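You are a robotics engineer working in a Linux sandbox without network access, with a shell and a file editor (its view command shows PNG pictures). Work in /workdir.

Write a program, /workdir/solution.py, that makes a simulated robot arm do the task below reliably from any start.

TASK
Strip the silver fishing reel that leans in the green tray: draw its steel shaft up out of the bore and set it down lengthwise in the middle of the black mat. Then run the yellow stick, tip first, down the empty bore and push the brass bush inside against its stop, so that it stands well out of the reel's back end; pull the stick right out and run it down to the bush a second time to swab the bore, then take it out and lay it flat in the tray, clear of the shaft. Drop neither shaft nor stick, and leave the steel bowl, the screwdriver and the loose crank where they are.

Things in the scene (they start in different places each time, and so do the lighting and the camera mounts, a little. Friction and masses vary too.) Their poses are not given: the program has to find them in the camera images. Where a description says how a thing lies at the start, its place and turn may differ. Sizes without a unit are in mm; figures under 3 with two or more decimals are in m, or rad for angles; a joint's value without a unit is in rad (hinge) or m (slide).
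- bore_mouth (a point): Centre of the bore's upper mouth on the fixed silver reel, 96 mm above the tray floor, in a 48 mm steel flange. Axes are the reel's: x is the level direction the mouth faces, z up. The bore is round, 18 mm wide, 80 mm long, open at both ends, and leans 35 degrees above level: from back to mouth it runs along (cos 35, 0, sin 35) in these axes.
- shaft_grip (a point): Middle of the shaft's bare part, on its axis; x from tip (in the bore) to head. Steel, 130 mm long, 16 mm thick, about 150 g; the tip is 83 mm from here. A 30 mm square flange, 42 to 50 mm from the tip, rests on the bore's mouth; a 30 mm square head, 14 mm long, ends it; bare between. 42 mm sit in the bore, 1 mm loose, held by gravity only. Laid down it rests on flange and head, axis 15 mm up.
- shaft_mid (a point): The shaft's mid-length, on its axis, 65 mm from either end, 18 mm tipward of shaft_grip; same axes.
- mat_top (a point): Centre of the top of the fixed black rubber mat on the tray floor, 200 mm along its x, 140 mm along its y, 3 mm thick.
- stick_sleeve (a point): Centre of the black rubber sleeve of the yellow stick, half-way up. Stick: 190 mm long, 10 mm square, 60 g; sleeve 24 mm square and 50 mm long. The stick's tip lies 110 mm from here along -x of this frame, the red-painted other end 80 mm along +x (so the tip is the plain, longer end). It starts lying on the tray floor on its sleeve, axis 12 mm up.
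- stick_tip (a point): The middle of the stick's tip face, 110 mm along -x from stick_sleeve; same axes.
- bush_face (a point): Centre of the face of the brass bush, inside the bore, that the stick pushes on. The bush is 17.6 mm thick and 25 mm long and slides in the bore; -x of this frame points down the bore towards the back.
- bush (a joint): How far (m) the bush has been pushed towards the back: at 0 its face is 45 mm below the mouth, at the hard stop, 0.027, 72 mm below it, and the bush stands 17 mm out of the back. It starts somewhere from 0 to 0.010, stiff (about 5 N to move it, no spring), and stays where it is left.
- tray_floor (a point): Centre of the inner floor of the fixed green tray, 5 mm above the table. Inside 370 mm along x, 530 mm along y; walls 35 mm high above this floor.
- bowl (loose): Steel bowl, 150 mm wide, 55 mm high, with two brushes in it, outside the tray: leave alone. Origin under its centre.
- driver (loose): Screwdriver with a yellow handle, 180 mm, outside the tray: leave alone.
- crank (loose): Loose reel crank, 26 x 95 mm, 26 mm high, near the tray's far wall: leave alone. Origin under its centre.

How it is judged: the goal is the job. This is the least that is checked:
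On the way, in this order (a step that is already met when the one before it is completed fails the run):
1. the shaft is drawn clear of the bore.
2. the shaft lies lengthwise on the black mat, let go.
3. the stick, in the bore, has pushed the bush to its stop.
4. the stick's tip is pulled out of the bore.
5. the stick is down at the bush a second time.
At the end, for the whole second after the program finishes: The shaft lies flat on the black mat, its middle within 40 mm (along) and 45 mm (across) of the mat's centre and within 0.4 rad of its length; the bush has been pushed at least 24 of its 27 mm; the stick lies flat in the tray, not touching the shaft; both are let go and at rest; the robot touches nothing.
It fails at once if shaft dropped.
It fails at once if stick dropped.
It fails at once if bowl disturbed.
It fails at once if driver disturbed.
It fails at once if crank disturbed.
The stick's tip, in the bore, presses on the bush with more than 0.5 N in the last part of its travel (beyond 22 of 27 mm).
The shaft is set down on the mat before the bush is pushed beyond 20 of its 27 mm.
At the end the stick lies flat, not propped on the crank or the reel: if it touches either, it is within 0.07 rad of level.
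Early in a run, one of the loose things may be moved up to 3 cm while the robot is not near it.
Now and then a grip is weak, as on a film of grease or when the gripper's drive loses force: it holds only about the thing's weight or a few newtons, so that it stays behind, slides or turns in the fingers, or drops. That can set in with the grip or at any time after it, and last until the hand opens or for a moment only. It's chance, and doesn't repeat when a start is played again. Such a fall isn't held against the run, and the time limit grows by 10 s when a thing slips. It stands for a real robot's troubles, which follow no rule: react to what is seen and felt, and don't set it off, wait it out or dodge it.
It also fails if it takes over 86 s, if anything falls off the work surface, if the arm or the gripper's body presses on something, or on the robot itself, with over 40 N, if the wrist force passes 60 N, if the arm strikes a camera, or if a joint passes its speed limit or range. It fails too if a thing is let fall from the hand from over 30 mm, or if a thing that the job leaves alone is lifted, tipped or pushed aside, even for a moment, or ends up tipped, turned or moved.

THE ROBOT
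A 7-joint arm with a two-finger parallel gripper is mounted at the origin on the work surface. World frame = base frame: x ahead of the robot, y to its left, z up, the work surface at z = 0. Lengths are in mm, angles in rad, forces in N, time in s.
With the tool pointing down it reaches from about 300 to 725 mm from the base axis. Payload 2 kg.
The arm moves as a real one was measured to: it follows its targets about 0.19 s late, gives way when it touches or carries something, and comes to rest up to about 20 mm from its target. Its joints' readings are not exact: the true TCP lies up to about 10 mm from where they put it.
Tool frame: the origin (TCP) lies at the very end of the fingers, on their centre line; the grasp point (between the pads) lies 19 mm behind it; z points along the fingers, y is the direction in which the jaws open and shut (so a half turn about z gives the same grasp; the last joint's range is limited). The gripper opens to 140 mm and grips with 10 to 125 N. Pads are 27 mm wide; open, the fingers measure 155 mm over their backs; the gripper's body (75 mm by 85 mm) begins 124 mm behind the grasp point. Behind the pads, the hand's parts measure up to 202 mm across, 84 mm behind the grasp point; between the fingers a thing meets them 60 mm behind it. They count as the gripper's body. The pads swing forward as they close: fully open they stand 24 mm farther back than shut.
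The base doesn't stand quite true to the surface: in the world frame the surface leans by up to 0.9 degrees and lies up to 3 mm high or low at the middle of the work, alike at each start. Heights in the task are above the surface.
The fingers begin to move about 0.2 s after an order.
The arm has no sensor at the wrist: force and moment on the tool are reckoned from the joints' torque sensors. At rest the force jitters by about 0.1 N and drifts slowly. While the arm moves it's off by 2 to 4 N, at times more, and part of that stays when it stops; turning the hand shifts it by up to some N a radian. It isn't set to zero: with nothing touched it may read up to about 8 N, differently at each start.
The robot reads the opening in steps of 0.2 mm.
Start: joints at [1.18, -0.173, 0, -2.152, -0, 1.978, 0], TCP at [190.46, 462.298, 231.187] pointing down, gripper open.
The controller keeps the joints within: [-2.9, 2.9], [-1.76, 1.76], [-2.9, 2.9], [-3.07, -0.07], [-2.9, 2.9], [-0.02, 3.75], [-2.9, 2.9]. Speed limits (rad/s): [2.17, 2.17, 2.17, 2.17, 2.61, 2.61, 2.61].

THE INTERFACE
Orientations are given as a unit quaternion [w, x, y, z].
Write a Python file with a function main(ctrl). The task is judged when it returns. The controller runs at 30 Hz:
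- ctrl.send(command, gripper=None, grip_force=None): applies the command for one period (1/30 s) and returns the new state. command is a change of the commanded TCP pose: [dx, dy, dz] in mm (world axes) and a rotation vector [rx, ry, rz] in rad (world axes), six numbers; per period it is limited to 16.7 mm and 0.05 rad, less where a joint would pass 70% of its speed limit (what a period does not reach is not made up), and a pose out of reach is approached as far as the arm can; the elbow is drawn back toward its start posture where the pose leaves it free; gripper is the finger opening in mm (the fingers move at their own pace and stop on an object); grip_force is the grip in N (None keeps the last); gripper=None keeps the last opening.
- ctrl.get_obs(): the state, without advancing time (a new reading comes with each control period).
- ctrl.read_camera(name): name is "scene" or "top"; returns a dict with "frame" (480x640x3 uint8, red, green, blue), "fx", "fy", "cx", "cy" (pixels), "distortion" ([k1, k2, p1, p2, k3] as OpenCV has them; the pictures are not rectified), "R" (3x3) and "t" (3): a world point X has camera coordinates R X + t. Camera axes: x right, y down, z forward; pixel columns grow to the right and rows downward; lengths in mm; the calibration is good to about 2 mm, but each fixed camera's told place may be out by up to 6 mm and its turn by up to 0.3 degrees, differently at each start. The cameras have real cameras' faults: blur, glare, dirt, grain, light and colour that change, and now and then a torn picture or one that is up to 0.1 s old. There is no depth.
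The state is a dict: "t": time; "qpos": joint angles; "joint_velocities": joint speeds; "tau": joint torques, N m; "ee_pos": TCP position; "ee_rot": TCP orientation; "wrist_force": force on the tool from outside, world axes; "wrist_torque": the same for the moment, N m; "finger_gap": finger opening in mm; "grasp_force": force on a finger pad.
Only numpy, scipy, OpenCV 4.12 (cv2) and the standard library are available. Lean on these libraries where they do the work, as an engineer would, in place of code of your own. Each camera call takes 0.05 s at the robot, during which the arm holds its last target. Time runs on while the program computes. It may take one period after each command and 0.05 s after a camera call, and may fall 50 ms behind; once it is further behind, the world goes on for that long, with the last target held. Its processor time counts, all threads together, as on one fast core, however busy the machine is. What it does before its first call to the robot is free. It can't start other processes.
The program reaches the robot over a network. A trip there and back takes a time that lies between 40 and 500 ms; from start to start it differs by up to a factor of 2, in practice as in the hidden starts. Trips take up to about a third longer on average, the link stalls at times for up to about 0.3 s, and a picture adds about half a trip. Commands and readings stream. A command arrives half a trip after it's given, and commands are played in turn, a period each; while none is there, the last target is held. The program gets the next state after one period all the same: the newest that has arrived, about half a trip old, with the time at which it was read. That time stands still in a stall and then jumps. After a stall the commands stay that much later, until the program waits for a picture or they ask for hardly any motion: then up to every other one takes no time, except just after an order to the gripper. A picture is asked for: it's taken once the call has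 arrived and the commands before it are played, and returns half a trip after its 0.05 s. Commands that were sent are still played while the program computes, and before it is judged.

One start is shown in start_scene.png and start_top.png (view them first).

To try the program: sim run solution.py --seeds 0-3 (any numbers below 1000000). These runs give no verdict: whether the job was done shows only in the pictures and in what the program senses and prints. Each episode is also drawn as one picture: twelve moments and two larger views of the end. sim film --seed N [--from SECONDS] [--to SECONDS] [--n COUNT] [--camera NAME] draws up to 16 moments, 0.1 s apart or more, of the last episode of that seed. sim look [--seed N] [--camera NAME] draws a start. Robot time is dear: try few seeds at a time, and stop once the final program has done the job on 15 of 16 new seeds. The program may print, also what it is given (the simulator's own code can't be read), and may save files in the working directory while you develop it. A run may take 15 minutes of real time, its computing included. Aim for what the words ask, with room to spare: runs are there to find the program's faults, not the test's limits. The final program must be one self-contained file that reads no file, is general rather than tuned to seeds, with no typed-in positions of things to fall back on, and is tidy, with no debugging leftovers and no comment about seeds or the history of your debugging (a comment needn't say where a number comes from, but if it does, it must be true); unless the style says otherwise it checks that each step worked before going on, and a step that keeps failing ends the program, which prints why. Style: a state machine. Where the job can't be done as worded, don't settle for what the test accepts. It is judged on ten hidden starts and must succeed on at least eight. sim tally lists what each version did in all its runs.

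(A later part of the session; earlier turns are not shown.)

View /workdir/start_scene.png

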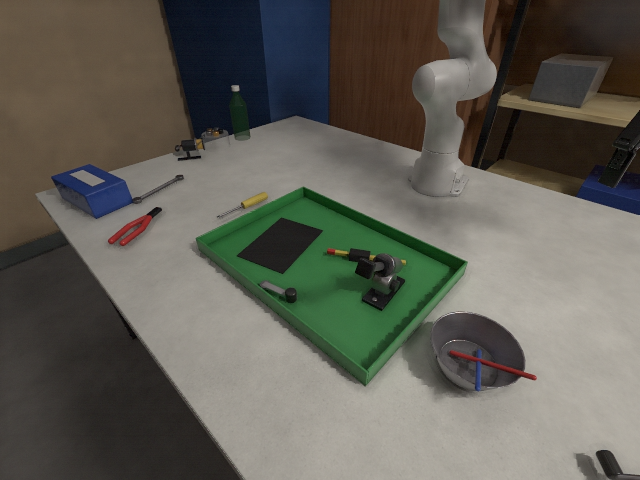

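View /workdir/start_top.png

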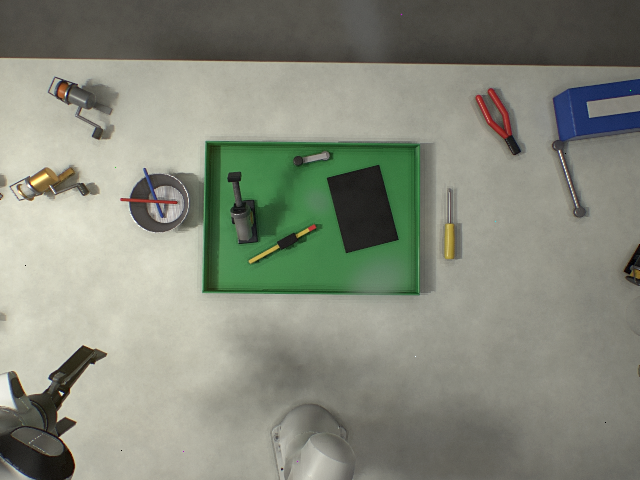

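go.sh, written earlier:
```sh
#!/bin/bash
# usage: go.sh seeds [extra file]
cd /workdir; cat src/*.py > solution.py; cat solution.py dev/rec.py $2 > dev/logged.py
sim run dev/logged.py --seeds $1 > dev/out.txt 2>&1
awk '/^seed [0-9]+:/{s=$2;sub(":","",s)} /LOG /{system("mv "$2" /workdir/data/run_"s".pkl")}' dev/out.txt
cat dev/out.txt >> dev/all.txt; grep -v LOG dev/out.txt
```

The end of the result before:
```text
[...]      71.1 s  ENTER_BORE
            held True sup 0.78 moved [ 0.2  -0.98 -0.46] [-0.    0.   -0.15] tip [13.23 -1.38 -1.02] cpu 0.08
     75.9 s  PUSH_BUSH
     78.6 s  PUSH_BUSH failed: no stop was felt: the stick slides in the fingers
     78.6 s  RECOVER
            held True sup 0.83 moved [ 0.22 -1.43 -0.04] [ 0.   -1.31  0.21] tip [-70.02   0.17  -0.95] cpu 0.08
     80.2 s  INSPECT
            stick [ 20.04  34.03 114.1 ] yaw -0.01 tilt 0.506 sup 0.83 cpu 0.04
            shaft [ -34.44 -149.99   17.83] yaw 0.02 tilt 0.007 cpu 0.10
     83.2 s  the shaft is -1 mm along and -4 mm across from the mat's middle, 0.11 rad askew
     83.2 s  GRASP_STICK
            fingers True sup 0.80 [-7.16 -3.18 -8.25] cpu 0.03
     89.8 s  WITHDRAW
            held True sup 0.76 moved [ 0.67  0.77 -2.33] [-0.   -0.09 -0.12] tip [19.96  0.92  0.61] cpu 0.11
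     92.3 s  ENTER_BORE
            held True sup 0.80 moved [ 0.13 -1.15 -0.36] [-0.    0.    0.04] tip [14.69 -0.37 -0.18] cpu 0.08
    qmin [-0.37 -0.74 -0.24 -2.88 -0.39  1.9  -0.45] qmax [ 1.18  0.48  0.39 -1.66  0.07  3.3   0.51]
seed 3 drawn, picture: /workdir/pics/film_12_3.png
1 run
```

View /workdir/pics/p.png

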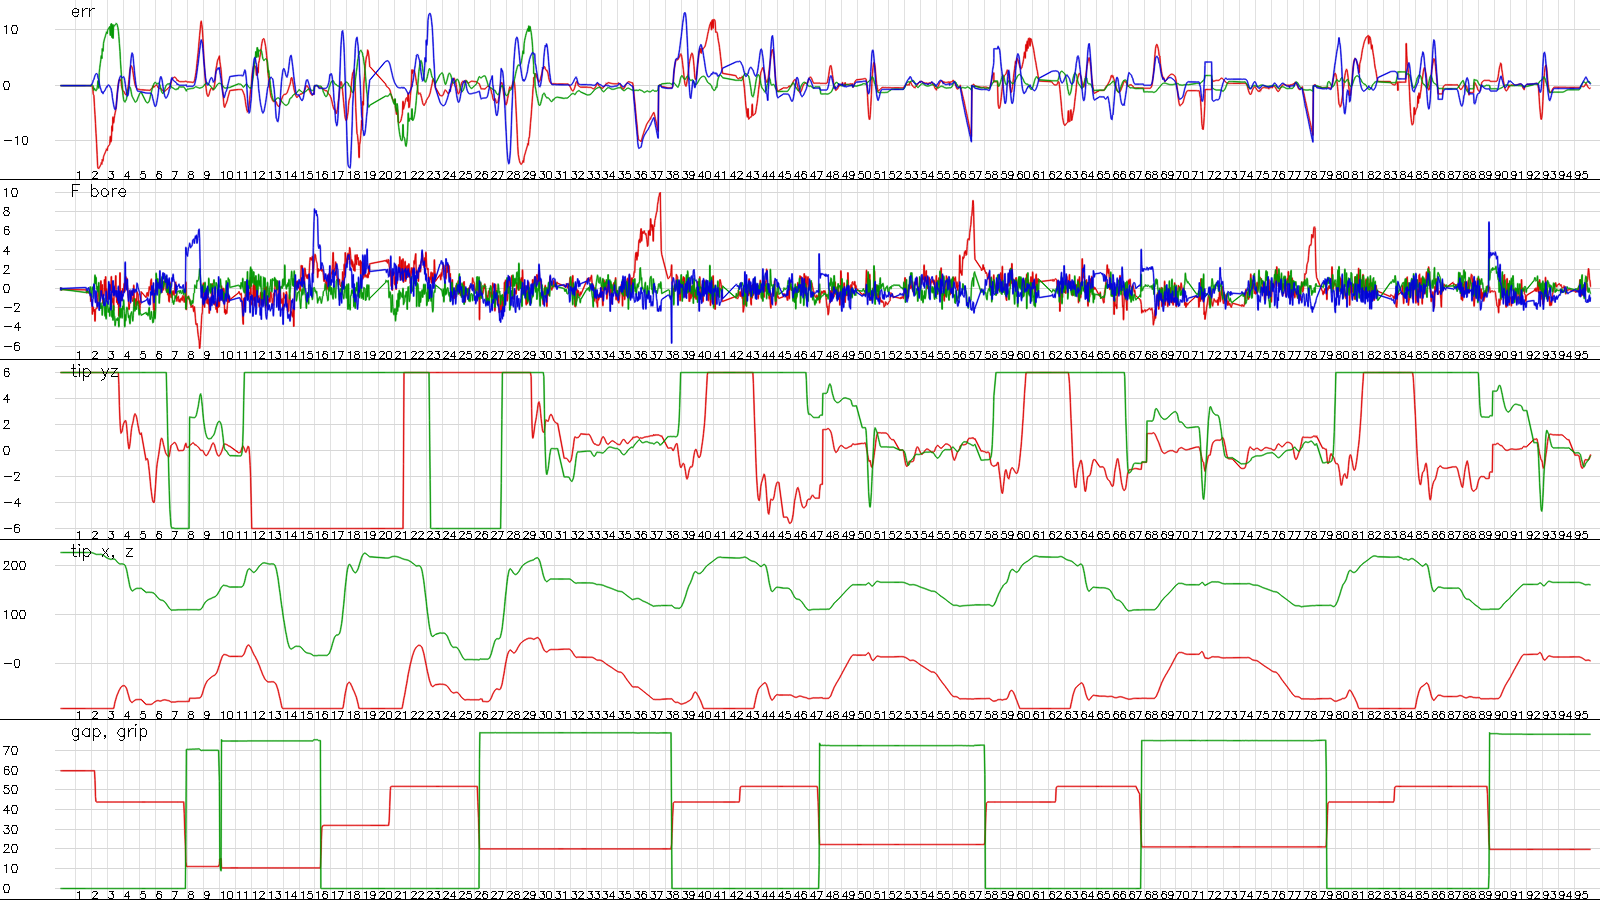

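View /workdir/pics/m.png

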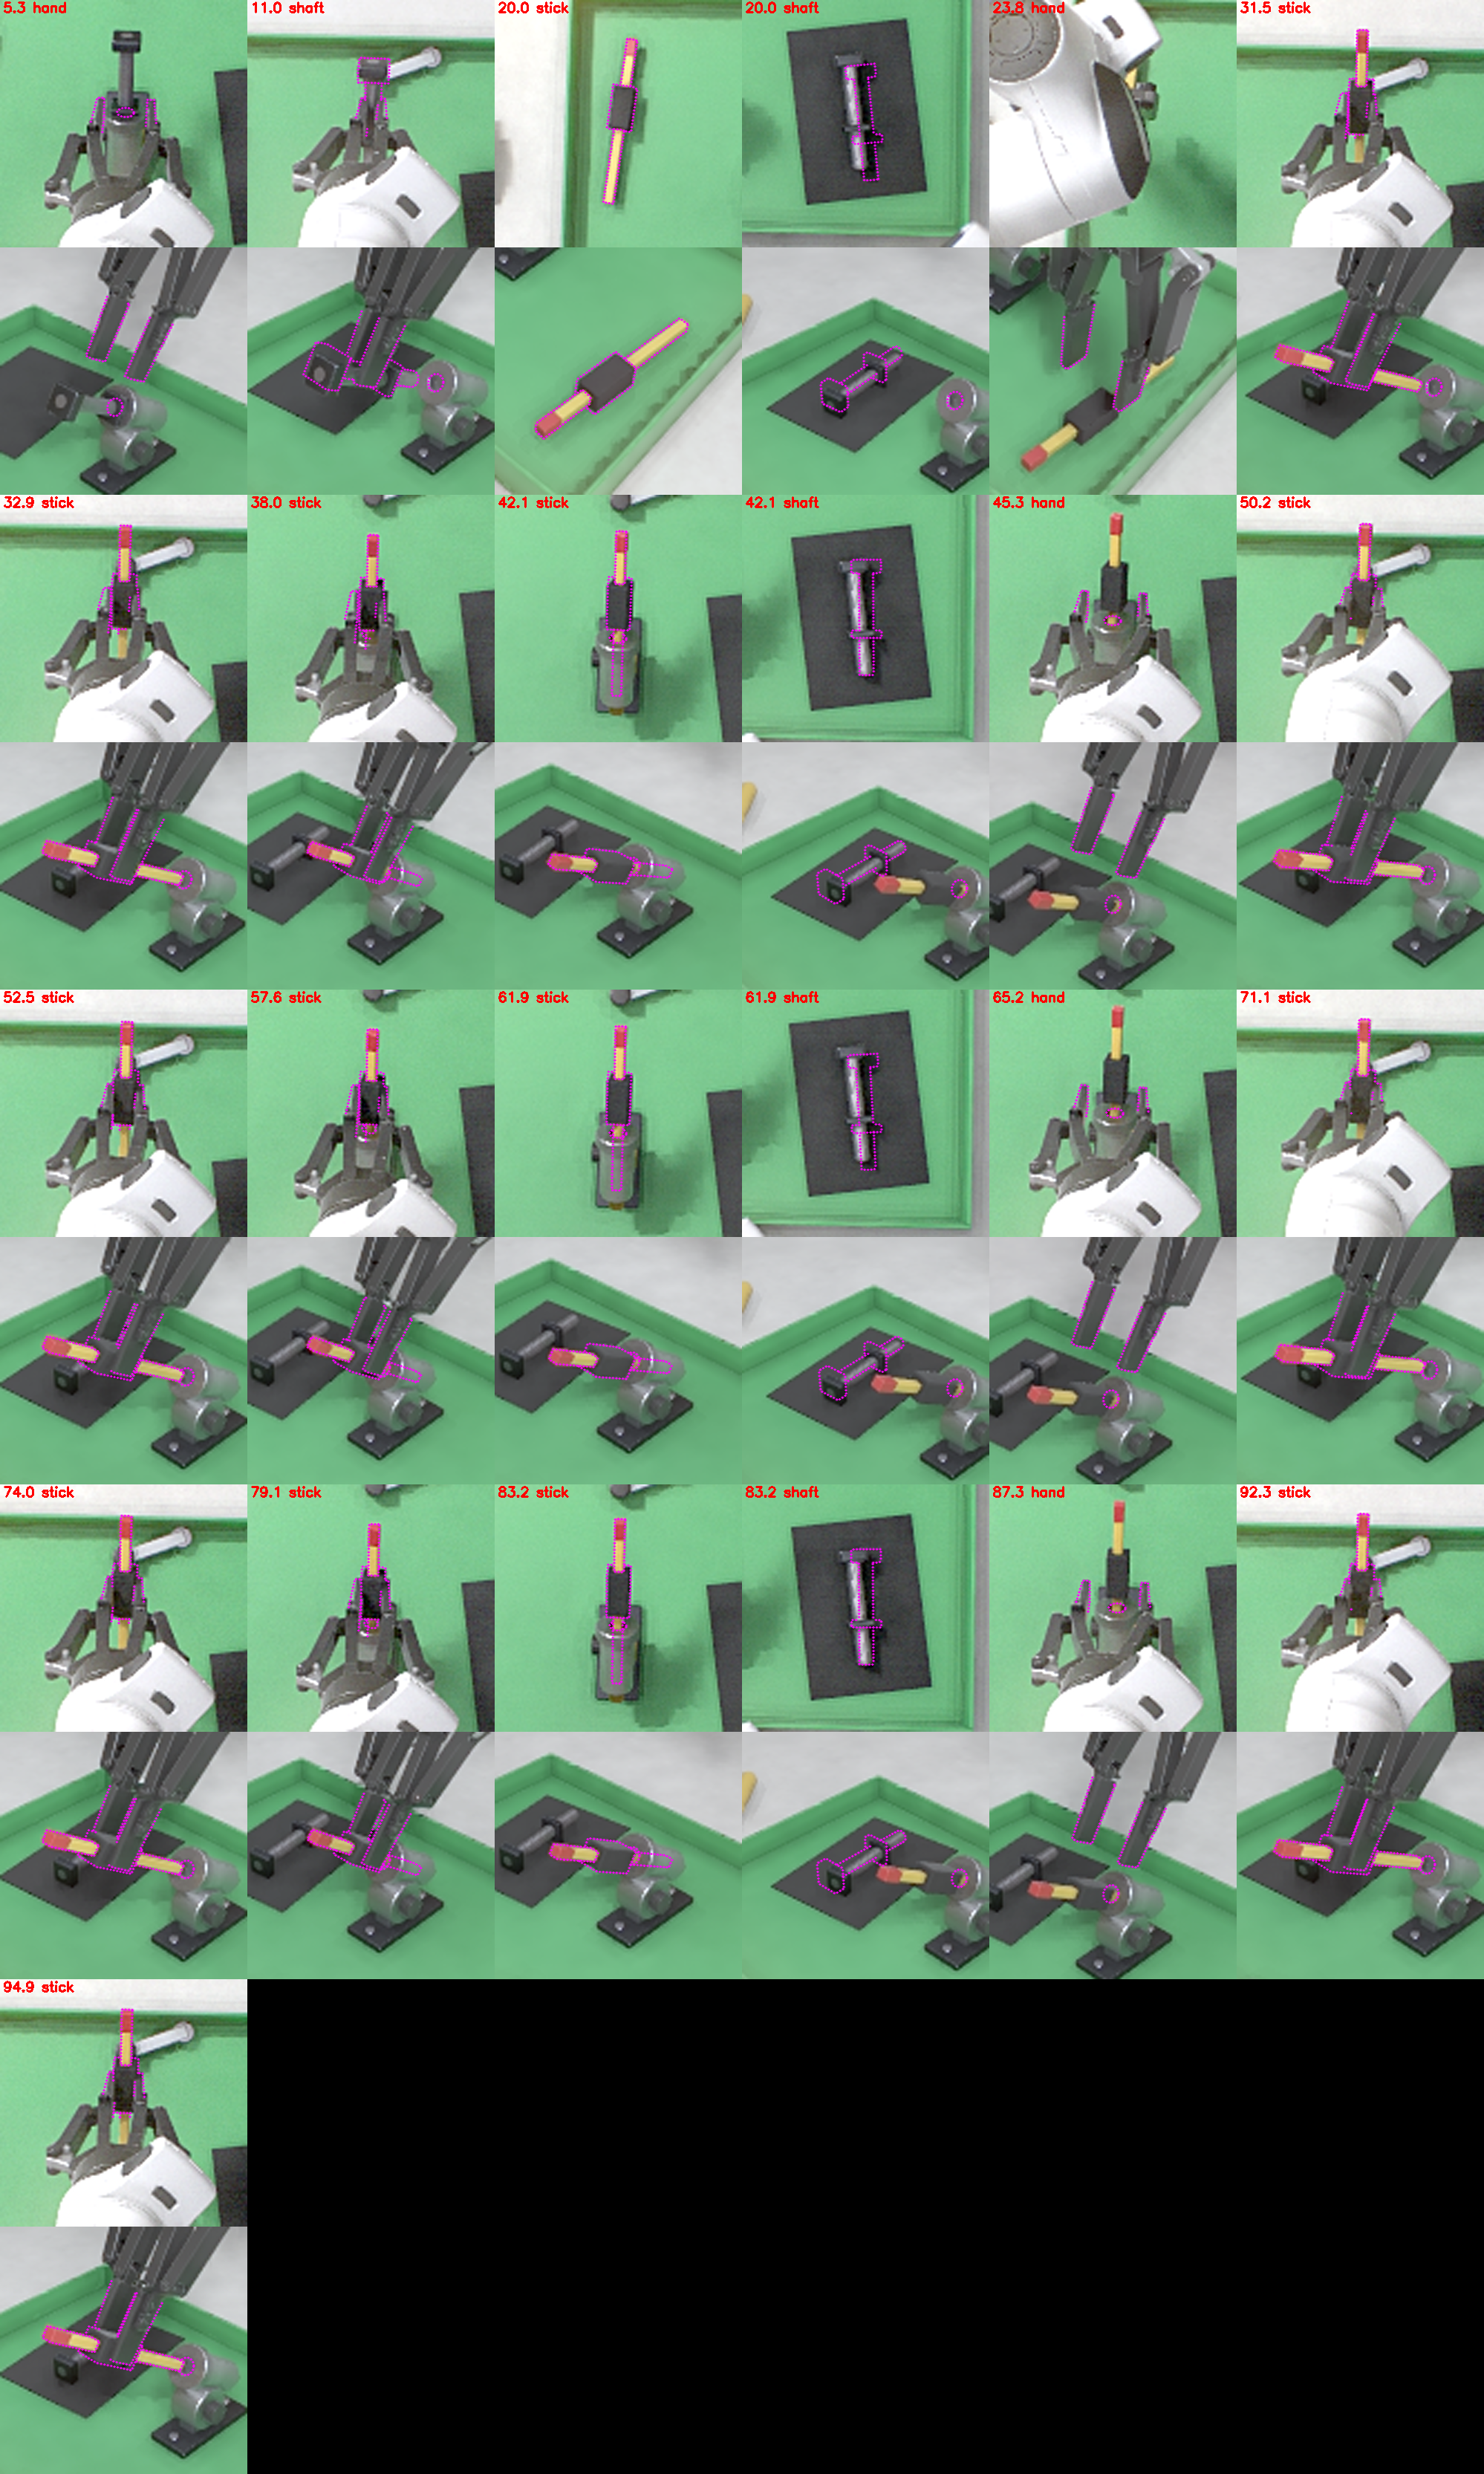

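```bash
cd /workdir; sed -i "s/('F bore'/('rot err',[s[3][3:]*1e3 for s in S]),('F bore'/" dev/show.py; python3 dev/show.py 3 3 39; python3 - <<'E'
import pickle,numpy as np
L=pickle.load(open('data/run_3.pkl','rb'))
for s in L['steps']:
    o=s[0]
    if 9.6<o['t']<10.2: print(round(o['t'],2),round(o['finger_gap'],1),round(o['grasp_force'],1),o['wrist_force'].round(1))
for s in L['steps'][:1200:45]: print(round(s[0]['t'],1),(s[4]*[1,1,1,1e3,1e3,1e3]).round(1))
E
cp data/run_3.pkl data/run_3a.pkl
```

View /workdir/pics/p.png

```text
9.64 11.2 70.4 [ 0.4 -1.1 -1.2]
9.68 11.2 70.4 [ 0.1 -1.5 -1. ]
9.71 11.2 70.4 [-0.4 -2.6  0.4]
9.73 11.2 70.4 [ 0.1 -2.4 -0.6]
9.78 11.2 70.4 [-0.2 -1.4 -1.4]
9.81 11.2 70.4 [ 0.3 -1.5 -1.6]
9.84 11.2 70.4 [-0.3 -1.8 -1.7]
9.88 11.2 70.4 [ 0.5 -2.4  0.7]
9.91 11.2 70.4 [-0.4 -2.1 -0.8]
9.93 11.2 70.3 [-0.7 -1.6  1.5]
9.97 12.4 54.6 [ 0.  -1.8 -1.2]
10.01 14.9 13.5 [ 0.4 -1.8  0.3]
10.04 15.2 10.3 [-0.1 -1.   0.3]
10.07 15.2 9.0 [ 0.9 -1.7 -0.4]
10.11 10.5 75.9 [ 1.7 -2.   0.2]
10.14 10.5 75.1 [ 0.5 -2.4  0.7]
10.18 10.5 75.1 [ 1.5 -2.7  0. ]
0.0 [0. 0. 0. 0. 0. 0.]
3.0 [-0.  0. -0. -0.  0.  0.]
4.5 [0.4 2.7 0.4 1.6 4.2 4. ]
6.2 [0.4 1.5 0.1 1.5 3.3 2. ]
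7.7 [0.6 1.1 0.1 1.9 2.  0.6]
9.2 [ 3.5  0.9  2.1  2.7 -4.2  0.6]
11.2 [ 3.6  0.9  2.8  2.5 -5.7  0.9]
12.7 [ 3.1  0.9  3.   2.5 -6.3  1. ]
14.2 [ 4.4  1.7  2.8  2.3 -7.2  0.4]
15.7 [ 3.7  0.3  3.4  0.2 -6.5 -1. ]
17.2 [ 2.9  0.2  3.3 -0.2 -6.1 -1. ]
18.7 [ 0.8  0.4  0.2 -0.  -3.7 -1.3]
21.2 [ 2.1  0.7 -2.5  1.1 -7.1 -2.8]
22.7 [ 2.7 -0.9 -1.7  2.7 -4.7 -3.8]
24.5 [ 2.   0.8  3.   4.3 -4.3 -1.4]
26.0 [ 2.3  1.   2.3  2.8 -4.  -0.7]
27.5 [ 1.9  1.3  1.4  3.6 -4.3 -0. ]
29.0 [ 1.1  0.7 -4.2  1.7 -1.7  0.7]
30.5 [-0.1  4.2  0.1  4.   0.6  1.9]
32.3 [ 0.4  2.2  1.7  2.6 -1.4  1. ]
34.2 [ 0.2  1.3  1.9  1.7 -2.2  0.7]
35.7 [ 0.4  0.8  1.9  0.8 -1.6  0.7]
37.2 [-8.6 -0.5 -8.6 -3.2 22.7 -2.6]
39.0 [-8.3 -0.4 -8.1 -3.7 21.9 -0.9]
40.5 [-6.8  0.2 -4.6 -0.3 12.5  0.9]
42.8 [-2.9  0.9 -2.8 -1.8  6.1  2. ]
44.3 [-2.8  1.2 -1.5 -1.   7.1  1.2]
```

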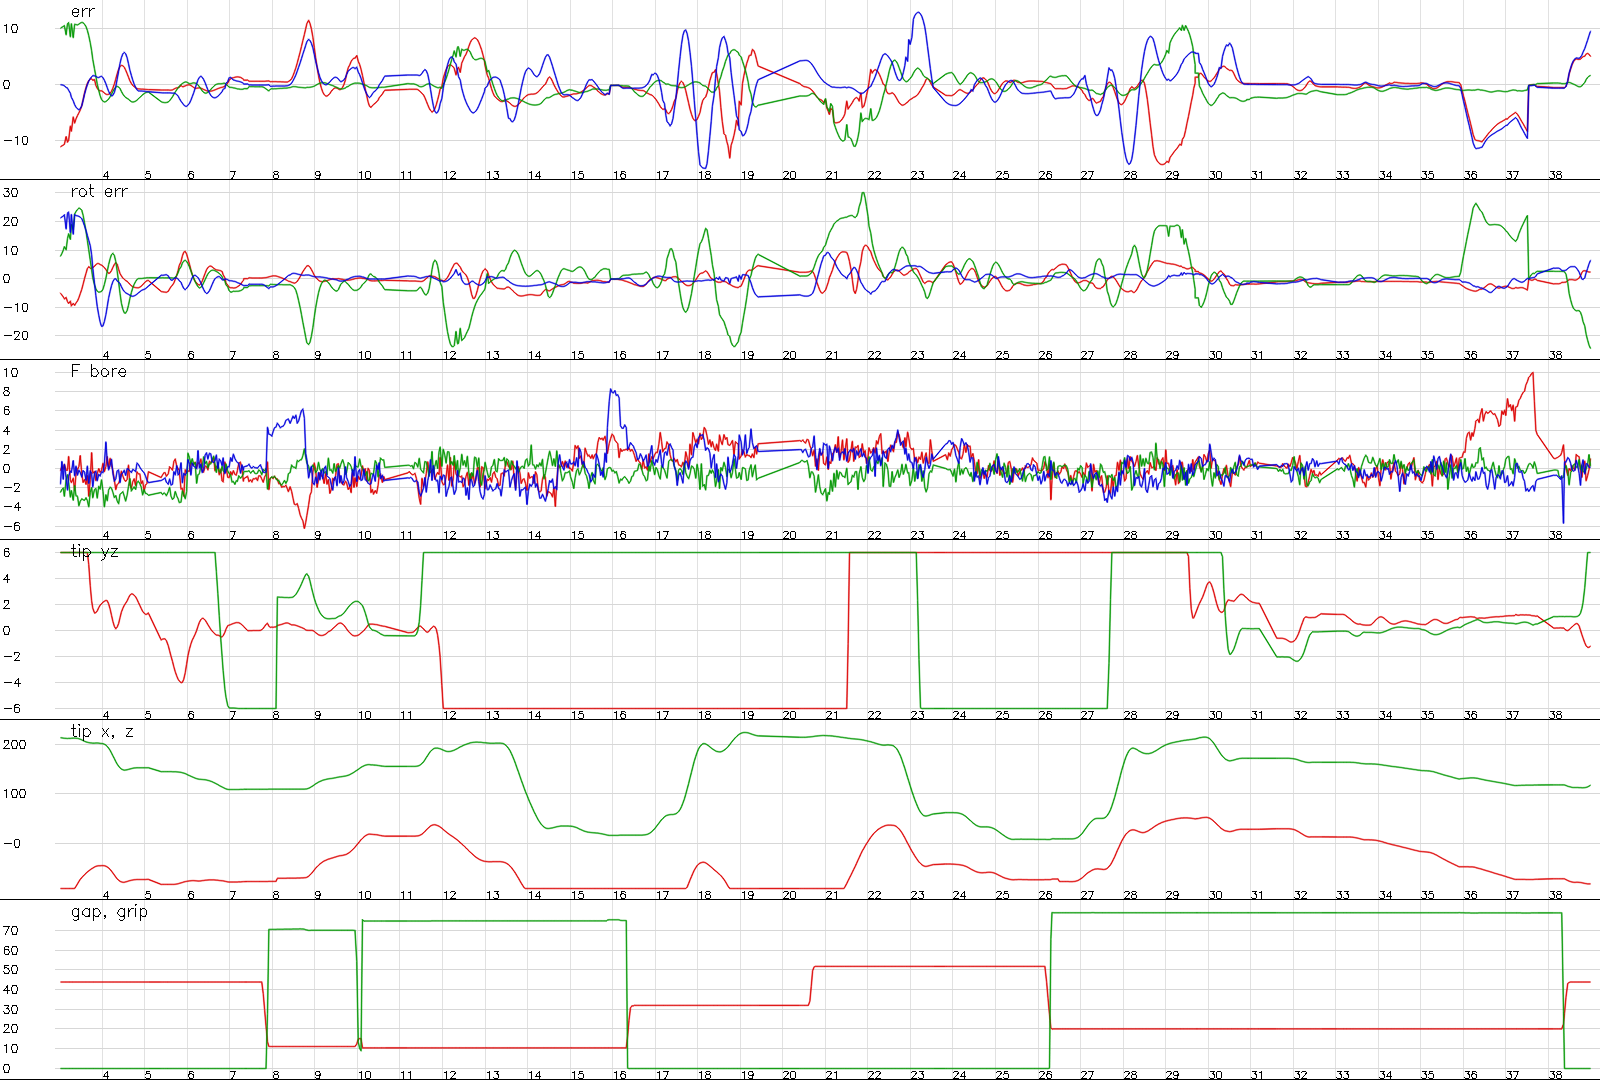

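```bash
cd /workdir; cat > dev/ed.py <<'E'
import re
class Ed:
    def __init__(s,f): s.f='src/'+f;s.t=open(s.f).read()
    def __enter__(s): return s
    def __exit__(s,e,*a):
        if e is None: open(s.f,'w').write(s.t)
    def r(s,a,b):
        assert a in s.t,a
        s.t=s.t.replace(a,b)
    def d(s,name,new):
        "replace a whole def"
        m=re.search(r'^( *)def %s\(.*\n(?:\1 .*\n|\n(?=\1 ))*'%name,s.t,re.M);assert m,name
        s.t=s.t[:m.start()]+new.lstrip('\n')+s.t[m.end()+(not new):]
E
python3 - <<'E'
import sys;sys.path.insert(0,'dev');from ed import Ed
with Ed('c_arm.py') as e:
    e.r('''friction=1.0, **gripper):
        """Track `goal` for one period; `friction` scales the push against the joints' friction."""''','''friction=1.0, thrust=np.zeros(3), **gripper):
        """Track `goal` for one period, also pushing against the joints' friction and with the force `thrust`."""''')
    e.r('norm(self.force) < 6:','norm(self.force) < 4 and norm(thrust) < 0.5:')
    e.r('SAG_WEIGHT * at(SAG_POINT)[2]','SAG_WEIGHT * at(SAG_POINT)[2] + thrust @ at([0, 0, 0])')
    e.d('ramp','''
def ramp(seconds, easing):
    """Shares of a move, one a period: a steady run of `seconds`, smoothed over `easing` more."""
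    speed = np.convolve(np.ones(int(seconds * RATE) + 1), np.hanning(int(easing * RATE) + 3)[1:-1])
    return speed / speed.sum()


def straight(step, speed):
    """A straight move as one step a period."""
    seconds = max(norm(step[:3]) / speed, norm(step[3:]) / (speed / 250))
    return np.outer(ramp(seconds, min(0.5, 0.1 + 1.5 * seconds)), step)
''')
    e.d('_follow','''
    def _follow(self, *legs):
        """Play moves one after the other, each blended into the next, and stop at a bump."""
        steps = legs[0]
        for leg in legs[1:]:
            both = min(11, len(steps), len(leg))
            steps = np.r_[steps[:-both], steps[-both:] + leg[:both], leg[both:]]
        limit = max(20, norm(self.force) + 10)
        for step in steps:
            self.step(plus(self.goal, step))
            if norm(self.force) > limit:
                self.halt()
                raise Fault("the hand bumped into something")
''')
    e.d('move','''
    def move(self, goal, speed=150.0):
        """A straight move through free space."""
        self._follow(straight(minus(goal, self.goal), speed))
''')
    e.d('travel','''
    def travel(self, goal, height):
        """Up to `height`, across, and down to the goal. The hand turns the way the last joint's range allows."""
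        start, end = raised(self.goal, height), raised(goal, height)
        joints = joints_for(end)
        if joints is None:
            raise Fault("the place is out of reach")
        swing = joints - self.obs["qpos"]
        rough = bearing(end) - bearing(start) - swing[6]
        spin = rough + wrap(heading(end) - heading(start) - rough)
        step = np.r_[minus(end, start)[:3], minus(turn(z=-spin) @ end, start)[3:]]
        seconds = max(norm(step[:3]) / 390, np.hypot(spin, norm(step[3:])) / 1.25, abs(swing[6]) / 1.25)
        across = [start] + [plus(plus(start, s * step), [0, 0, 0, 0, 0, s * spin]) for s in ramp(seconds, 0.6).cumsum()]
        self._follow(straight(minus(start, self.goal), 280),
                     np.array([minus(b, a) for a, b in itertools.pairwise(across)]),
                     straight(minus(goal, end), 250))
        self.tare()
''')
    e.d('feel','''
    def _feel(self, direction, advances, limit):
        resisted = 0.0
        for advance in advances:
            along = self.force @ direction
            side = self.force - along * direction
            if -along > limit:
                self.halt()
                return True
            if norm(side) > 30:
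                self.halt()
                raise Fault("the hand is being forced sideways")
            resisted += 0.3 * (max(0, -along - 1.5) - resisted)
            give = side * max(0, 1 - 3.5 / max(norm(side), 1e-6)) / RATE
            self.step(shift(*(advance * direction + give)) @ self.goal, thrust=0.75 * resisted * direction)
        return False

    def feel(self, direction, distance, speed, limit):
        """Move along a line, giving way sideways. Stops and returns True if resisted with over `limit`."""
        return self._feel(direction, ramp(abs(distance) / speed, 0.3) * distance, limit)

    def press(self, direction, distance, speed, limit):
        """Like feel, but keeps on until the tool itself, not just its goal, has covered the distance."""
        start = self.pose

        def advances():
            for period in range(round((abs(distance) + 60) / speed * RATE)):
                if minus(self.pose, start)[:3] @ direction >= distance:
                    return
                yield speed / RATE * min(1, 0.4 + period / 8)

        return self._feel(direction, advances(), limit)
''')
    e.d('close','''
    def close(self, width, force):
        """Grip something of a known width; a grip that does not come up to force is taken anew."""
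        start = self.obs["finger_gap"]
        for _ in range(3):
            self.step(self.goal, friction=0, gripper=0, grip_force=force)
            gaps = deque(maxlen=5)
            for _ in range(2 * RATE):
                self.step(self.goal, friction=0)
                gaps.append(self.obs["finger_gap"])
                if gaps[0] < start - 2 and np.ptp(gaps) < 0.5:
                    break
            if abs(self.gap - width) > 4:
                raise Fault(f"the fingers stopped at {self.gap:.0f} mm instead of {width} mm")
            if self.obs["grasp_force"] > force / 3:
                self.width = self.gap
                return
            self.open(start)
        raise Fault("the grip does not come up to force")
''')
    e.r('''    bearing = np.arctan2(pose[1, 3], pose[0, 3])
    joints = np.array([bearing, 0.1, 0, -2.2, 0, 2.3, wrap(bearing - heading(pose))])''','''    joints = np.array([bearing(pose), 0.1, 0, -2.2, 0, 2.3, wrap(bearing(pose) - heading(pose))])''')
    e.r("self.gap < self.width - 4","self.gap < self.width - 5")
with Ed('a_geometry.py') as e:
    e.r('''def wrap(''','''def bearing(pose):
    return np.arctan2(pose[1, 3], pose[0, 3])


def raised(pose, height):
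    """The pose lifted to a height, if it is lower."""
    return shift(z=max(0, height - pose[2, 3])) @ pose


def wrap(''')
with Ed('d_plan.py') as e:
    e.r('''def raised(pose, height):
    """The pose lifted to a height, if it is lower."""
    return shift(z=max(0, height - pose[2, 3])) @ pose


''','')
    e.r("APPROACH = 50.0","APPROACH = 46.0")
    e.r("SHAFT, SHAFT_PROBES,",'SHAFT, shaft_probes("changed"),')
with Ed('b_vision.py') as e:
    e.d('arrived','''
    def arrived(self):
        """Grey things that were not in the tray at the start. Shadows only darken, so they do not count."""
        first = self.camera.first
        lighter = (cv2.GaussianBlur(self.change[..., 0], (0, 0), 0.8) / 0.07 - 0.15).clip(0, 1)
        return np.maximum(1 - first.solid, lighter) * self.solid * (1 - self.yellow)
''')
    a=e.t.index('SHAFT_PROBES =');b=e.t.index('CRANK_PROBES =');e.t=e.t[:a]+e.t[b:]
    e.r('''
Edges = named''','''

def shaft_probes(cue):
    return [(cue, 1, np.r_[grid(np.arange(-78, 45, 11), (-3, 3), [0]), grid((-37, 37, 43), (-11, 11), [0])]),
            (cue, -0.6, np.r_[grid((-72, -54, -18, 0, 18), (-15, 15), [0]), grid((-90, 54), (-4, 4), [0])])]


Edges = named''')
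    e.d('find_near','''
def find_near(views, item, guess, slide, tilt, blockers):
    """A thing that may have slid along its axis and tilted by up to so much; returns pose and edge support."""
    def steps(most, size):
        return np.arange(-round(most / size), round(most / size) + 1) * size

    poses = guess @ pose_grid(grid([0], steps(4, 4), steps(8, 4)), [turn(y=angle) for angle in steps(tilt, 0.06)])
    poses = (poses[:, None] @ np.array([shift(x=x) for x in steps(slide, 3)])).reshape(-1, 4, 4)
    away = norm(poses[:, :3, 3] - guess[:3, 3], axis=1) + 60 * norm(poses[:, :3, 0] - guess[:3, 0], axis=1)
    scores = np.mean([likeness(view, item.probes, poses) for view in views], axis=0) - 0.001 * away
    return fit(views, item.parts, poses[scores.argmax()], (4, 3, 4, 0, 0.05, 0.012), blockers)
''')
with Ed('e_job.py') as e:
    e.r("    WITHDRAW = auto()","    REGRIP = auto()\n    WITHDRAW = auto()")
    e.r("STROKES = 2\n","STROKES = 2\nTIME_LIMIT = 86.0\n")
    e.d('sight_held','''
    def sight_held(self):
        """Measure how the held thing sits in the fingers, in case it has slid or turned. Says if it was seen."""
        item = self.held
        for _ in range(2):
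            views, guess = self.look(), self.held_pose
            blockers = [self.arm.hand, *self.obstacles(item)]
            if item is THE_SHAFT:
                for view in views:
                    view.blank("changed", *self.arm.hand, 0.3)
            pose, support = find_near(views, item, guess, 12, 0.12, blockers)
            if support < 0.6 or has_moved(pose, guess):
                pose, support = find_near(views, item, guess, 66, 1.8, blockers)
            if support > 0.35:
                self.hold = inv(pose) @ self.arm.pose
                return True
        return False

    def sight_tip(self):
        """Where the held stick's tip is seen, in the bore's frame."""
        if not self.sight_held():
            raise Fault("the stick cannot be made out in the hand")
        return self.tip(THE_STICK, self.held_pose)
''')
    e.d('sight_stick','''
    def sight_stick(self, views):
        """The stick when it is not held: left in the bore, or lying."""
        blockers = [self.arm.hand, *self.obstacles(THE_STICK)]
        pose, support = find_near(views, THE_STICK, self.bore @ turn(y=0.1) @ shift(x=62), 30, 0.12, blockers)
        if support > 0.5 and self.in_bore(THE_STICK, pose):
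            return pose
        pose, score = find_lying_stick(views, self.tray, blockers)
        if score < 0.5:
            raise Fault("the stick is nowhere to be seen")
        return pose
''')
    e.r("views, self.tray, SHAFT_PROBES, THE",'views, self.tray, shaft_probes("arrived"), THE')
    e.r('''            for flip, slide in itertools.product((turn(), shift(x=-36) @ turn(z=np.pi)), (-7, 0, 7)):
                options.append(fit(views, SHAFT, pose @ flip @ shift(x=slide), (4, 4, 2, 0, 0.02, 0.05), blockers, (1.5, 1.0)))''','''            for way in (turn(), shift(x=-36) @ turn(z=np.pi), shift(x=-50) @ turn(z=np.pi)):
                options.append(fit(views, SHAFT, pose @ way, (3, 1, 1, 0, 0.01, 0.02), blockers, (1.2, 1.0)))''')
    e.d('go_over','''
    def travel(self, goal):
        """Go to a pose high enough to pass over the reel and whatever stands in it or hangs from the hand."""
        occupied = any(self.in_bore(item, self.poses[item.name]) for item in (THE_SHAFT, THE_STICK))
        self.arm.travel(goal, TRAVEL_HEIGHT + (25 if self.held else 0 if occupied else -40))
''')
    e.d('pick','''
    def pick(self, item, later):
        """Grip a thing where it was last seen. Says whether the hold suits the poses in `later`."""
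        arm, pose = self.arm, upright(self.poses[item.name])
        hold, opening, suits = plan_grasp(item, pose, self.obstacles(item), later)
        grasp = pose @ hold
        arm.open(opening, wait=False)
        self.travel(grasp @ shift(z=-APPROACH))
        if not (arm.settle(4, 1.0) or arm.settle(6, 3.0)):
            raise Fault("the arm does not get to its place")
        if not (self.sight_fingers(self.look()) or arm.bias.any() or self.sight_fingers(self.look(3))):
            raise Fault("the fingers cannot be made out")
        arm.move(grasp @ shift(z=-32), 100)
        arm.tare()
        down = grasp[:3, 2]
        touched = arm.feel(down, 32, 60, 8)
        arm.settle(1.6, 0.7)
        if touched or arm.force @ down < -6:
            if minus(grasp, arm.pose)[:3] @ down > 7:
                raise Fault(f"the fingers landed on something on their way to the {item.name}")
            arm.move(arm.pose @ shift(z=-3))  # the finger ends are on the floor
            arm.settle(1.6, 0.5)
        arm.close(item.width, item.force)
        self.held, self.hold = item, hold
        return suits
''')
    e.d('put','''
    def put(self, places):
        """Set the held thing down by touch at the first of the places in reach, let go and lift off."""
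        arm, item, hold = self.arm, self.held, self.hold
        place, arc = plan_landing(item, hold, places)
        self.travel(raised(arc[0], 150))
        arm.settle(6, 0.6)
        if self.sight_held() and has_moved(self.hold, hold):
            self.say(f"the {item.name} has moved in the fingers")
            place, arc = plan_landing(item, self.hold, [place, *places])
            self.travel(shift(z=40) @ arc[0])
        arm.move(shift(z=20) @ arc[0], 220)
        arm.settle(5, 0.5)
        arm.tare()
        if not arm.press(-UP, 32, 25, 5):
            raise Fault(f"the {item.name} did not touch down")
        if arm.pose[2, 3] > arc[-1][2, 3] + 7:  # one end is down: a light grip lets it swing level
            arm.step(arm.goal, grip_force=10)
            for tool in [*arc[1:], shift(z=-6) @ arc[-1]]:
                step = minus(tool, arm.pose)[:3]
                if arm.press(step / norm(step), norm(step), 45, 14):
                    break
            if arm.pose[2, 3] > arc[-1][2, 3] + 20:
                arm.step(arm.goal, grip_force=item.force)
                raise Fault(f"the {item.name} does not come down flat")
        arm.open(item.width + 16)
        self.held, self.poses[item.name] = None, place
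''')
    e.r('''        if seated:
            return State.DRAW_SHAFT
        self.arm.move(shift(z=110) @ self.arm.goal, 200)
        return State.LAY_SHAFT
''','''        return State.DRAW_SHAFT if seated else State.LAY_SHAFT
''')
    e.r("self.arm.feel(out, 45, 45, 20) or self.arm.feel(out, 40, 100, 20)","self.arm.press(out, 30, 45, 22) or self.arm.feel(out, 42, 100, 22)")
    e.r('''        self.arm.settle(3, 0.6)
        self.sight_held()
        self.put(mat''','''        self.put(mat''')
    e.r('''        self.arm.move(shift(z=40) @ self.arm.goal, 150)
''','')
    e.d('carry_stick','''
    def carry_stick(self):
        self.travel(self.stick_goal(30) @ self.hold)
        self.arm.settle(4, 1.0)
        self.sight_tip()
        return State.ENTER_BORE
''')
    e.d('enter_bore','''
    def enter_bore(self):
        """Line the tip up with the mouth by sight, then feel for the opening."""
        arm, centre, out = self.arm, self.aim, self.bore[:3, 0]
        for offset in SEARCH:
            self.aim = centre + offset
            if not self.line_up():
                self.say("the stick does not sit right in the fingers; laying it down to grip it anew")
                self.aim = centre
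                return State.LAY_STICK
            arm.tare()
            if not arm.press(-out, self.tip(THE_STICK, self.held_pose)[0] + 10, 22, 7):
                return State.PUSH_BUSH
            self.say("the tip met the flange")
            arm.feel(out, STANDOFF - self.tip(THE_STICK, self.held_pose)[0], 50, 20)
            arm.settle(3, 0.5)
            self.sight_tip()
        self.aim = centre
        raise Fault("the tip does not find the mouth")
''')
    e.d('stick_sits_well','')
    e.r('''    # ---- states
''','''    def stick_sits_well(self):
        """Is the hold still one with which the stick can go all the way down the bore?"""
        pads = carry(self.hold, [0, 0, -PAD_OVERLAP])
        return (-12 < pads[0] < 22 and pads[2] < 12 and -0.42 < lean_of(self.hold) < 0.9
                and reachable(*(self.stick_goal(standoff) @ self.hold for standoff in (-STOP_DEPTH, STANDOFF))))

    def line_up(self):
        """Bring the stick, which has just been sighted, in line with the bore. Says whether it would stay there."""
        tip = self.tip(THE_STICK, self.held_pose)
        for _ in range(4):
            if not self.stick_sits_well():
                break
            near = tip[0] < STANDOFF + 8 and norm(tip[1:] - self.aim) < 4
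            self.arm.move(self.stick_goal(STANDOFF - 5 * near) @ self.hold, 60)
            self.arm.settle(1.2 if near else 2.5, 0.8)
            if near:
                return True
            tip = self.sight_tip()
        return False

    # ---- states
''')
    e.d('push_bush','''
    def push_bush(self):
        """Push until the stop is felt, at the depth where it should be."""
        for limit in (14, 24):
            depth = -self.tip(THE_STICK, self.held_pose)[0]
            if not self.arm.press(-self.bore[:3, 0], STOP_DEPTH + 8 - depth, 35, limit):
                raise Fault("no stop was felt: the stick slides in the fingers")
            depth = -self.tip(THE_STICK, self.held_pose)[0]
            if abs(depth - STOP_DEPTH) > 3:
                depth = -self.sight_tip()[0]
            if depth > STOP_DEPTH - 3 - limit // 20 * 2:
                self.strokes += 1
                self.say(f"stroke {self.strokes}: stop felt {depth:.1f} mm below the mouth")
                return State.WITHDRAW
        raise Fault(f"the stick jams {depth:.0f} mm down the bore")

    def regrip(self):
        """Let the bore hold the stick, and take the sleeve by its middle again."""
        arm, flipped = self.arm, self.hold[0, 0] < 0
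        lean = np.clip(lean_of(self.hold), 0, 0.4)
        arm.open(THE_STICK.width + 24)
        self.held, self.poses["stick"] = None, self.held_pose
        pose = self.poses["stick"] = upright(self.sight_stick(self.look()))
        if not self.in_bore(THE_STICK, pose):
            raise Fault("the stick has left the bore")
        hold = hold_at(THE_STICK.holds[0], lean, flipped)
        arm.move(pose @ hold, 60)
        arm.settle(2, 0.8)
        arm.close(THE_STICK.width, THE_STICK.force)
        self.held, self.hold = THE_STICK, hold
        arm.move(self.stick_goal(self.tip(THE_STICK, pose)[0] + 5) @ hold, 50)
        arm.settle(3, 0.6)
        self.sight_tip()
        return State.WITHDRAW if self.at_stop else State.PUSH_BUSH
''')
    e.r("for limit in (14, 24):","for limit, slack in ((14, 3), (24, 5)):");e.r("3 - limit // 20 * 2:","slack:")
    e.r("                self.strokes += 1\n","                self.strokes, self.at_stop = self.strokes + 1, True\n")
    e.r("        self.strokes = 0\n","        self.strokes = 0\n        self.at_stop = False  # a stroke has reached the stop, and the stick has not been out since\n")
    e.d('withdraw','''
    def withdraw(self):
        tip = self.tip(THE_STICK, self.held_pose)
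        for _ in range(3):
            if self.arm.feel(self.bore[:3, 0], STANDOFF + 4 - tip[0], 65, 25):
                raise Fault("the stick sticks in the bore")
            self.arm.settle(3, 0.7)
            tip = self.sight_tip()
            if tip[0] > STANDOFF - 2:
                self.at_stop = False
                return State.ENTER_BORE if self.strokes < STROKES else State.LAY_STICK
        raise Fault("the stick stays behind in the bore")
''')
    e.r('''self.held_pose))
        return State.INSPECT
''','''self.held_pose))
        if self.strokes >= STROKES and 0 < TIME_LIMIT - self.arm.obs["t"] < 5:
            self.say("no time is left for a last look")
            self.arm.move(shift(z=50) @ self.arm.goal, 280)
            return State.DONE
        return State.INSPECT
''')
    e.r('''        side = np.clip(self.arm.goal[1, 3], -150, 150)
        spin = np.arctan2(side, 320) - np.clip(self.arm.obs["qpos"][6], -2, 2)
        self.go_over(shift(320, side, 220) @ turn(z=spin) @ turn(x=np.pi))
        self.arm.settle(8, 0.5)
''','''        stick = self.poses["stick"]
        park = shift(315, np.clip((self.arm.goal[1, 3] + stick[1, 3]) / 2, -150, 150), 200)
        wrist = (self.arm.obs["qpos"][6] + wrap(bearing(stick) - heading(stick))) / 2
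        self.travel(park @ turn(z=bearing(park) - np.clip(wrist, -2, 2)) @ turn(x=np.pi))
''')
    e.r('''        for parts, pose in [(MAT, self.mat), (REEL, self.reel), (STICK, stick)]:
            views[0].arrived
''','''        shaft = self.poses["shaft"] = self.sight_shaft(views)
        for parts, pose in [(MAT, self.mat), (REEL, self.reel), (STICK, stick), (SHAFT, shaft)]:
''')
    e.r('''            self.crank = crank
        shaft = self.poses["shaft"] = self.sight_shaft(views)
''','''            self.crank = crank
''')
    e.r('''        for view in views:
            view.camera.first = view
''','''        del top.solid  # the cached cue, from which things have been painted out
        for view in views:
            view.camera.first = view
''')
    e.d('recover','''
    def recover(self):
        """Decide how to go on after a Fault, without letting anything fall."""
        arm, item = self.arm, self.held
        arm.halt()
        if item and arm.gap > 5:
            self.sight_held()
        if item and arm.gap > 5:
            arm.width, depth = arm.gap, -self.tip(item, self.held_pose)[0]
            if not self.in_bore(item, self.held_pose):
                return State.LAY_SHAFT if item is THE_SHAFT else State.LAY_STICK
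            if item is THE_STICK:
                return State.REGRIP if depth > 38 else State.WITHDRAW
            arm.press(-self.bore[:3, 0], 42 - depth, 30, 10)  # seat the shaft again
        self.held = None
        arm.open(max(40, round(arm.gap) + 8))
        arm.move(arm.goal @ shift(z=-30), 200)
        return State.INSPECT
''')
    e.r('''class Job:''','''def has_moved(a, b):
    step = minus(a, b)
    return norm(step[:3]) > 7 or norm(step[3:]) > 0.08


class Job:''')
with Ed('d_plan.py') as e:
    e.r('''def footprint(''','''def lean_of(hold):
    """The `pitch` of a hold."""
    return np.arctan2(-hold[0, 2], -hold[2, 2])


def plan_landing(item, hold, places):
    """The first of the places in reach, and the tool's poses from first touch until the thing lies there.

    If the thing has turned further in the fingers than the hand can lean, one end lands first and
    the hand comes down in an arc about that end.
    """
    pads, lean = carry(hold, [0, 0, -PAD_OVERLAP]), lean_of(hold)
    for place in places[:40]:
        for rest in (np.clip(lean, -0.56, 0.56) - lean, -lean):
            tool = place @ shift(*pads) @ turn(y=rest) @ shift(*-pads) @ hold
            if reachable(tool, raised(tool, TRAVEL_HEIGHT)):
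                end = shift(x=item.ends[int(rest > 0)])
                tilts = [end @ turn(y=a) @ inv(end) for a in np.linspace(0, rest, 1 + int(abs(rest) / 0.4 + 0.8))]
                return place, [shift(*(carry(place @ tilt, pads) - carry(place, pads))) @ tool for tilt in tilts[::-1]]
    raise Fault(f"there is no place within reach for the {item.name}")


def footprint(''')
E
cat src/*.py > solution.py; OMP_NUM_THREADS=1 python3 dev/dry.py | cut -c1-60 | head -2; dev/go.sh 0-1
```

```text
0 GRASP_SHAFT [0.5  0.04 0.04 0.09] q [-2.73 -0.65  3.14  0.
1 GRASP_SHAFT [0.4  0.04 0.04 0.11] q [-2.5   1.04  2.94 -1.
seed 0: ran (57.24 s, 1.95 s of it while the program computed)
  peaks (forces smoothed over 0.04 s; joint_speed as a share of its limit): {'wrist_N': 19.09, 'joint_speed': 0.58}
  printed:
      0.0 s  SURVEY
      0.8 s  GRASP_SHAFT
            fingers True sup 0.62 [-6.32 -4.72 -3.37] cpu 0.03
      6.6 s  DRAW_SHAFT
      8.4 s  LAY_SHAFT
            held True sup 0.47 moved [ 5.05  3.95 -3.5 ] [-0.01 16.69 -0.1 ] tip [ -11.24 -162.12   93.62] cpu 0.31
     11.3 s  the shaft has moved in the fingers
     15.8 s  INSPECT
            stick [  40.16 -160.33   12.6 ] yaw -1.41 tilt -0.006 sup 0.83 cpu 0.14
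            shaft [-11.55  20.03  17.04] yaw 0.26 tilt -0.000 cpu 0.09
     18.6 s  the shaft is -3 mm along and 1 mm across from the mat's middle, 0.00 rad askew
     18.6 s  GRASP_STICK
            fingers True sup 0.87 [-7.85 -0.31 -4.93] cpu 0.02
     23.9 s  CARRY_STICK
            held True sup 0.72 moved [ 3.07 -3.15 -1.57] [-0.    0.39  0.6 ] tip [31.29 -5.03 -4.23] cpu 0.04
     29.8 s  ENTER_BORE
            held True sup 0.81 moved [-1.16 -1.13 -0.19] [-0.    0.34 -0.21] tip [12.89 -0.59 -0.72] cpu 0.04
     34.0 s  PUSH_BUSH
     36.7 s  stroke 1: stop felt 74.3 mm below the mouth
     36.7 s  WITHDRAW
            held True sup 0.75 moved [0.25 0.86 0.1 ] [-0.   -0.05  0.02] tip [18.54  2.02 -0.59] cpu 0.04
     39.1 s  ENTER_BORE
     41.0 s  PUSH_BUSH
     43.8 s  stroke 2: stop felt 73.8 mm below the mouth
     43.8 s  WITHDRAW
            held True sup 0.69 moved [0.44 0.94 0.2 ] [-0.    0.16  0.19] tip [18.67  0.98 -1.37] cpu 0.03
     46.5 s  LAY_STICK
            held True sup 0.61 moved [0.9  2.36 2.69] [-0.   -1.99  0.12] tip [ -40.5  -309.65  104.18] cpu 0.04
     52.9 s  INSPECT
            stick [  18.03 -115.58   12.63] yaw 0.24 tilt 0.002 sup 0.85 cpu 0.13
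            shaft [-11.14  20.2   17.01] yaw 0.26 tilt -0.002 cpu 0.12
     55.5 s  the shaft is -3 mm along and 1 mm across from the mat's middle, 0.01 rad askew
     55.5 s  done: shaft on the mat, bush at its stop, bore swabbed, stick in the tray
    qmin [-0.53 -0.74 -0.23 -2.81 -0.72  1.92 -0.52] qmax [ 1.18  0.4   0.8  -1.77  0.14  3.33  1.15]
seed 1: ran (32.38 s, 1.42 s of it while the program computed)
  peaks (forces smoothed over 0.04 s; joint_speed as a share of its limit): {'wrist_N': 54.06, 'joint_speed': 0.42}
  printed:
      0.0 s  SURVEY
      0.9 s  GRASP_SHAFT
            fingers True sup 0.41 [ 9.3  13.84  6.33] cpu 0.03
      6.4 s  GRASP_SHAFT failed: the fingers landed on something on their way to the shaft
      6.4 s  RECOVER
      7.2 s  INSPECT
            stick [ 54.84 -60.79  12.2 ] yaw 1.80 tilt 0.010 sup 0.77 cpu 0.17
            shaft [ 49.88 139.17 117.  ] yaw 0.56 tilt 0.537 cpu 0.02
      9.7 s  the shaft is -76 mm along and -296 mm across from the mat's middle, 0.62 rad askew
      9.7 s  GRASP_SHAFT
            fingers True sup 0.45 [13.14 18.    9.64] cpu 0.03
     14.1 s  GRASP_SHAFT failed: the fingers landed on something on their way to the shaft
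     14.1 s  RECOVER
     15.0 s  INSPECT
            stick [ 54.85 -60.79  12.21] yaw 1.80 tilt 0.010 sup 0.78 cpu 0.15
            shaft [ 49.88 139.17 117.  ] yaw 0.56 tilt 0.537 cpu 0.02
     17.7 s  the shaft is -76 mm along and -296 mm across from the mat's middle, 0.62 rad askew
     17.7 s  GRASP_SHAFT
            fingers True sup 0.46 [15.67 19.91 12.39] cpu 0.03
     22.1 s  GRASP_SHAFT failed: the fingers landed on something on their way to the shaft
     22.1 s  RECOVER
     22.9 s  INSPECT
            stick [ 54.85 -60.78  12.21] yaw 1.80 tilt 0.011 sup 0.77 cpu 0.13
            shaft [ 49.88 139.17 117.  ] yaw 0.56 tilt 0.537 cpu 0.02
     25.5 s  the shaft is -76 mm along and -296 mm across from the mat's middle, 0.62 rad askew
     25.5 s  GRASP_SHAFT
            fingers True sup 0.44 [13.68 18.5  11.66] cpu 0.03
     31.0 s  GRASP_SHAFT failed: the fingers landed on something on their way to the shaft
     31.0 s  giving up: GRASP_SHAFT failed 4 times, last because the fingers landed on something on their way to the shaft
    qmin [ 0.07 -0.83 -1.01 -2.78 -0.15  1.93 -1.62] qmax [ 1.23 -0.09  0.   -2.16  1.12  3.03  0.  ]
seed 0 drawn, picture: /workdir/pics/film_14_0.png
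seed 1 drawn, picture: /workdir/pics/film_14_1.png
2 run
```

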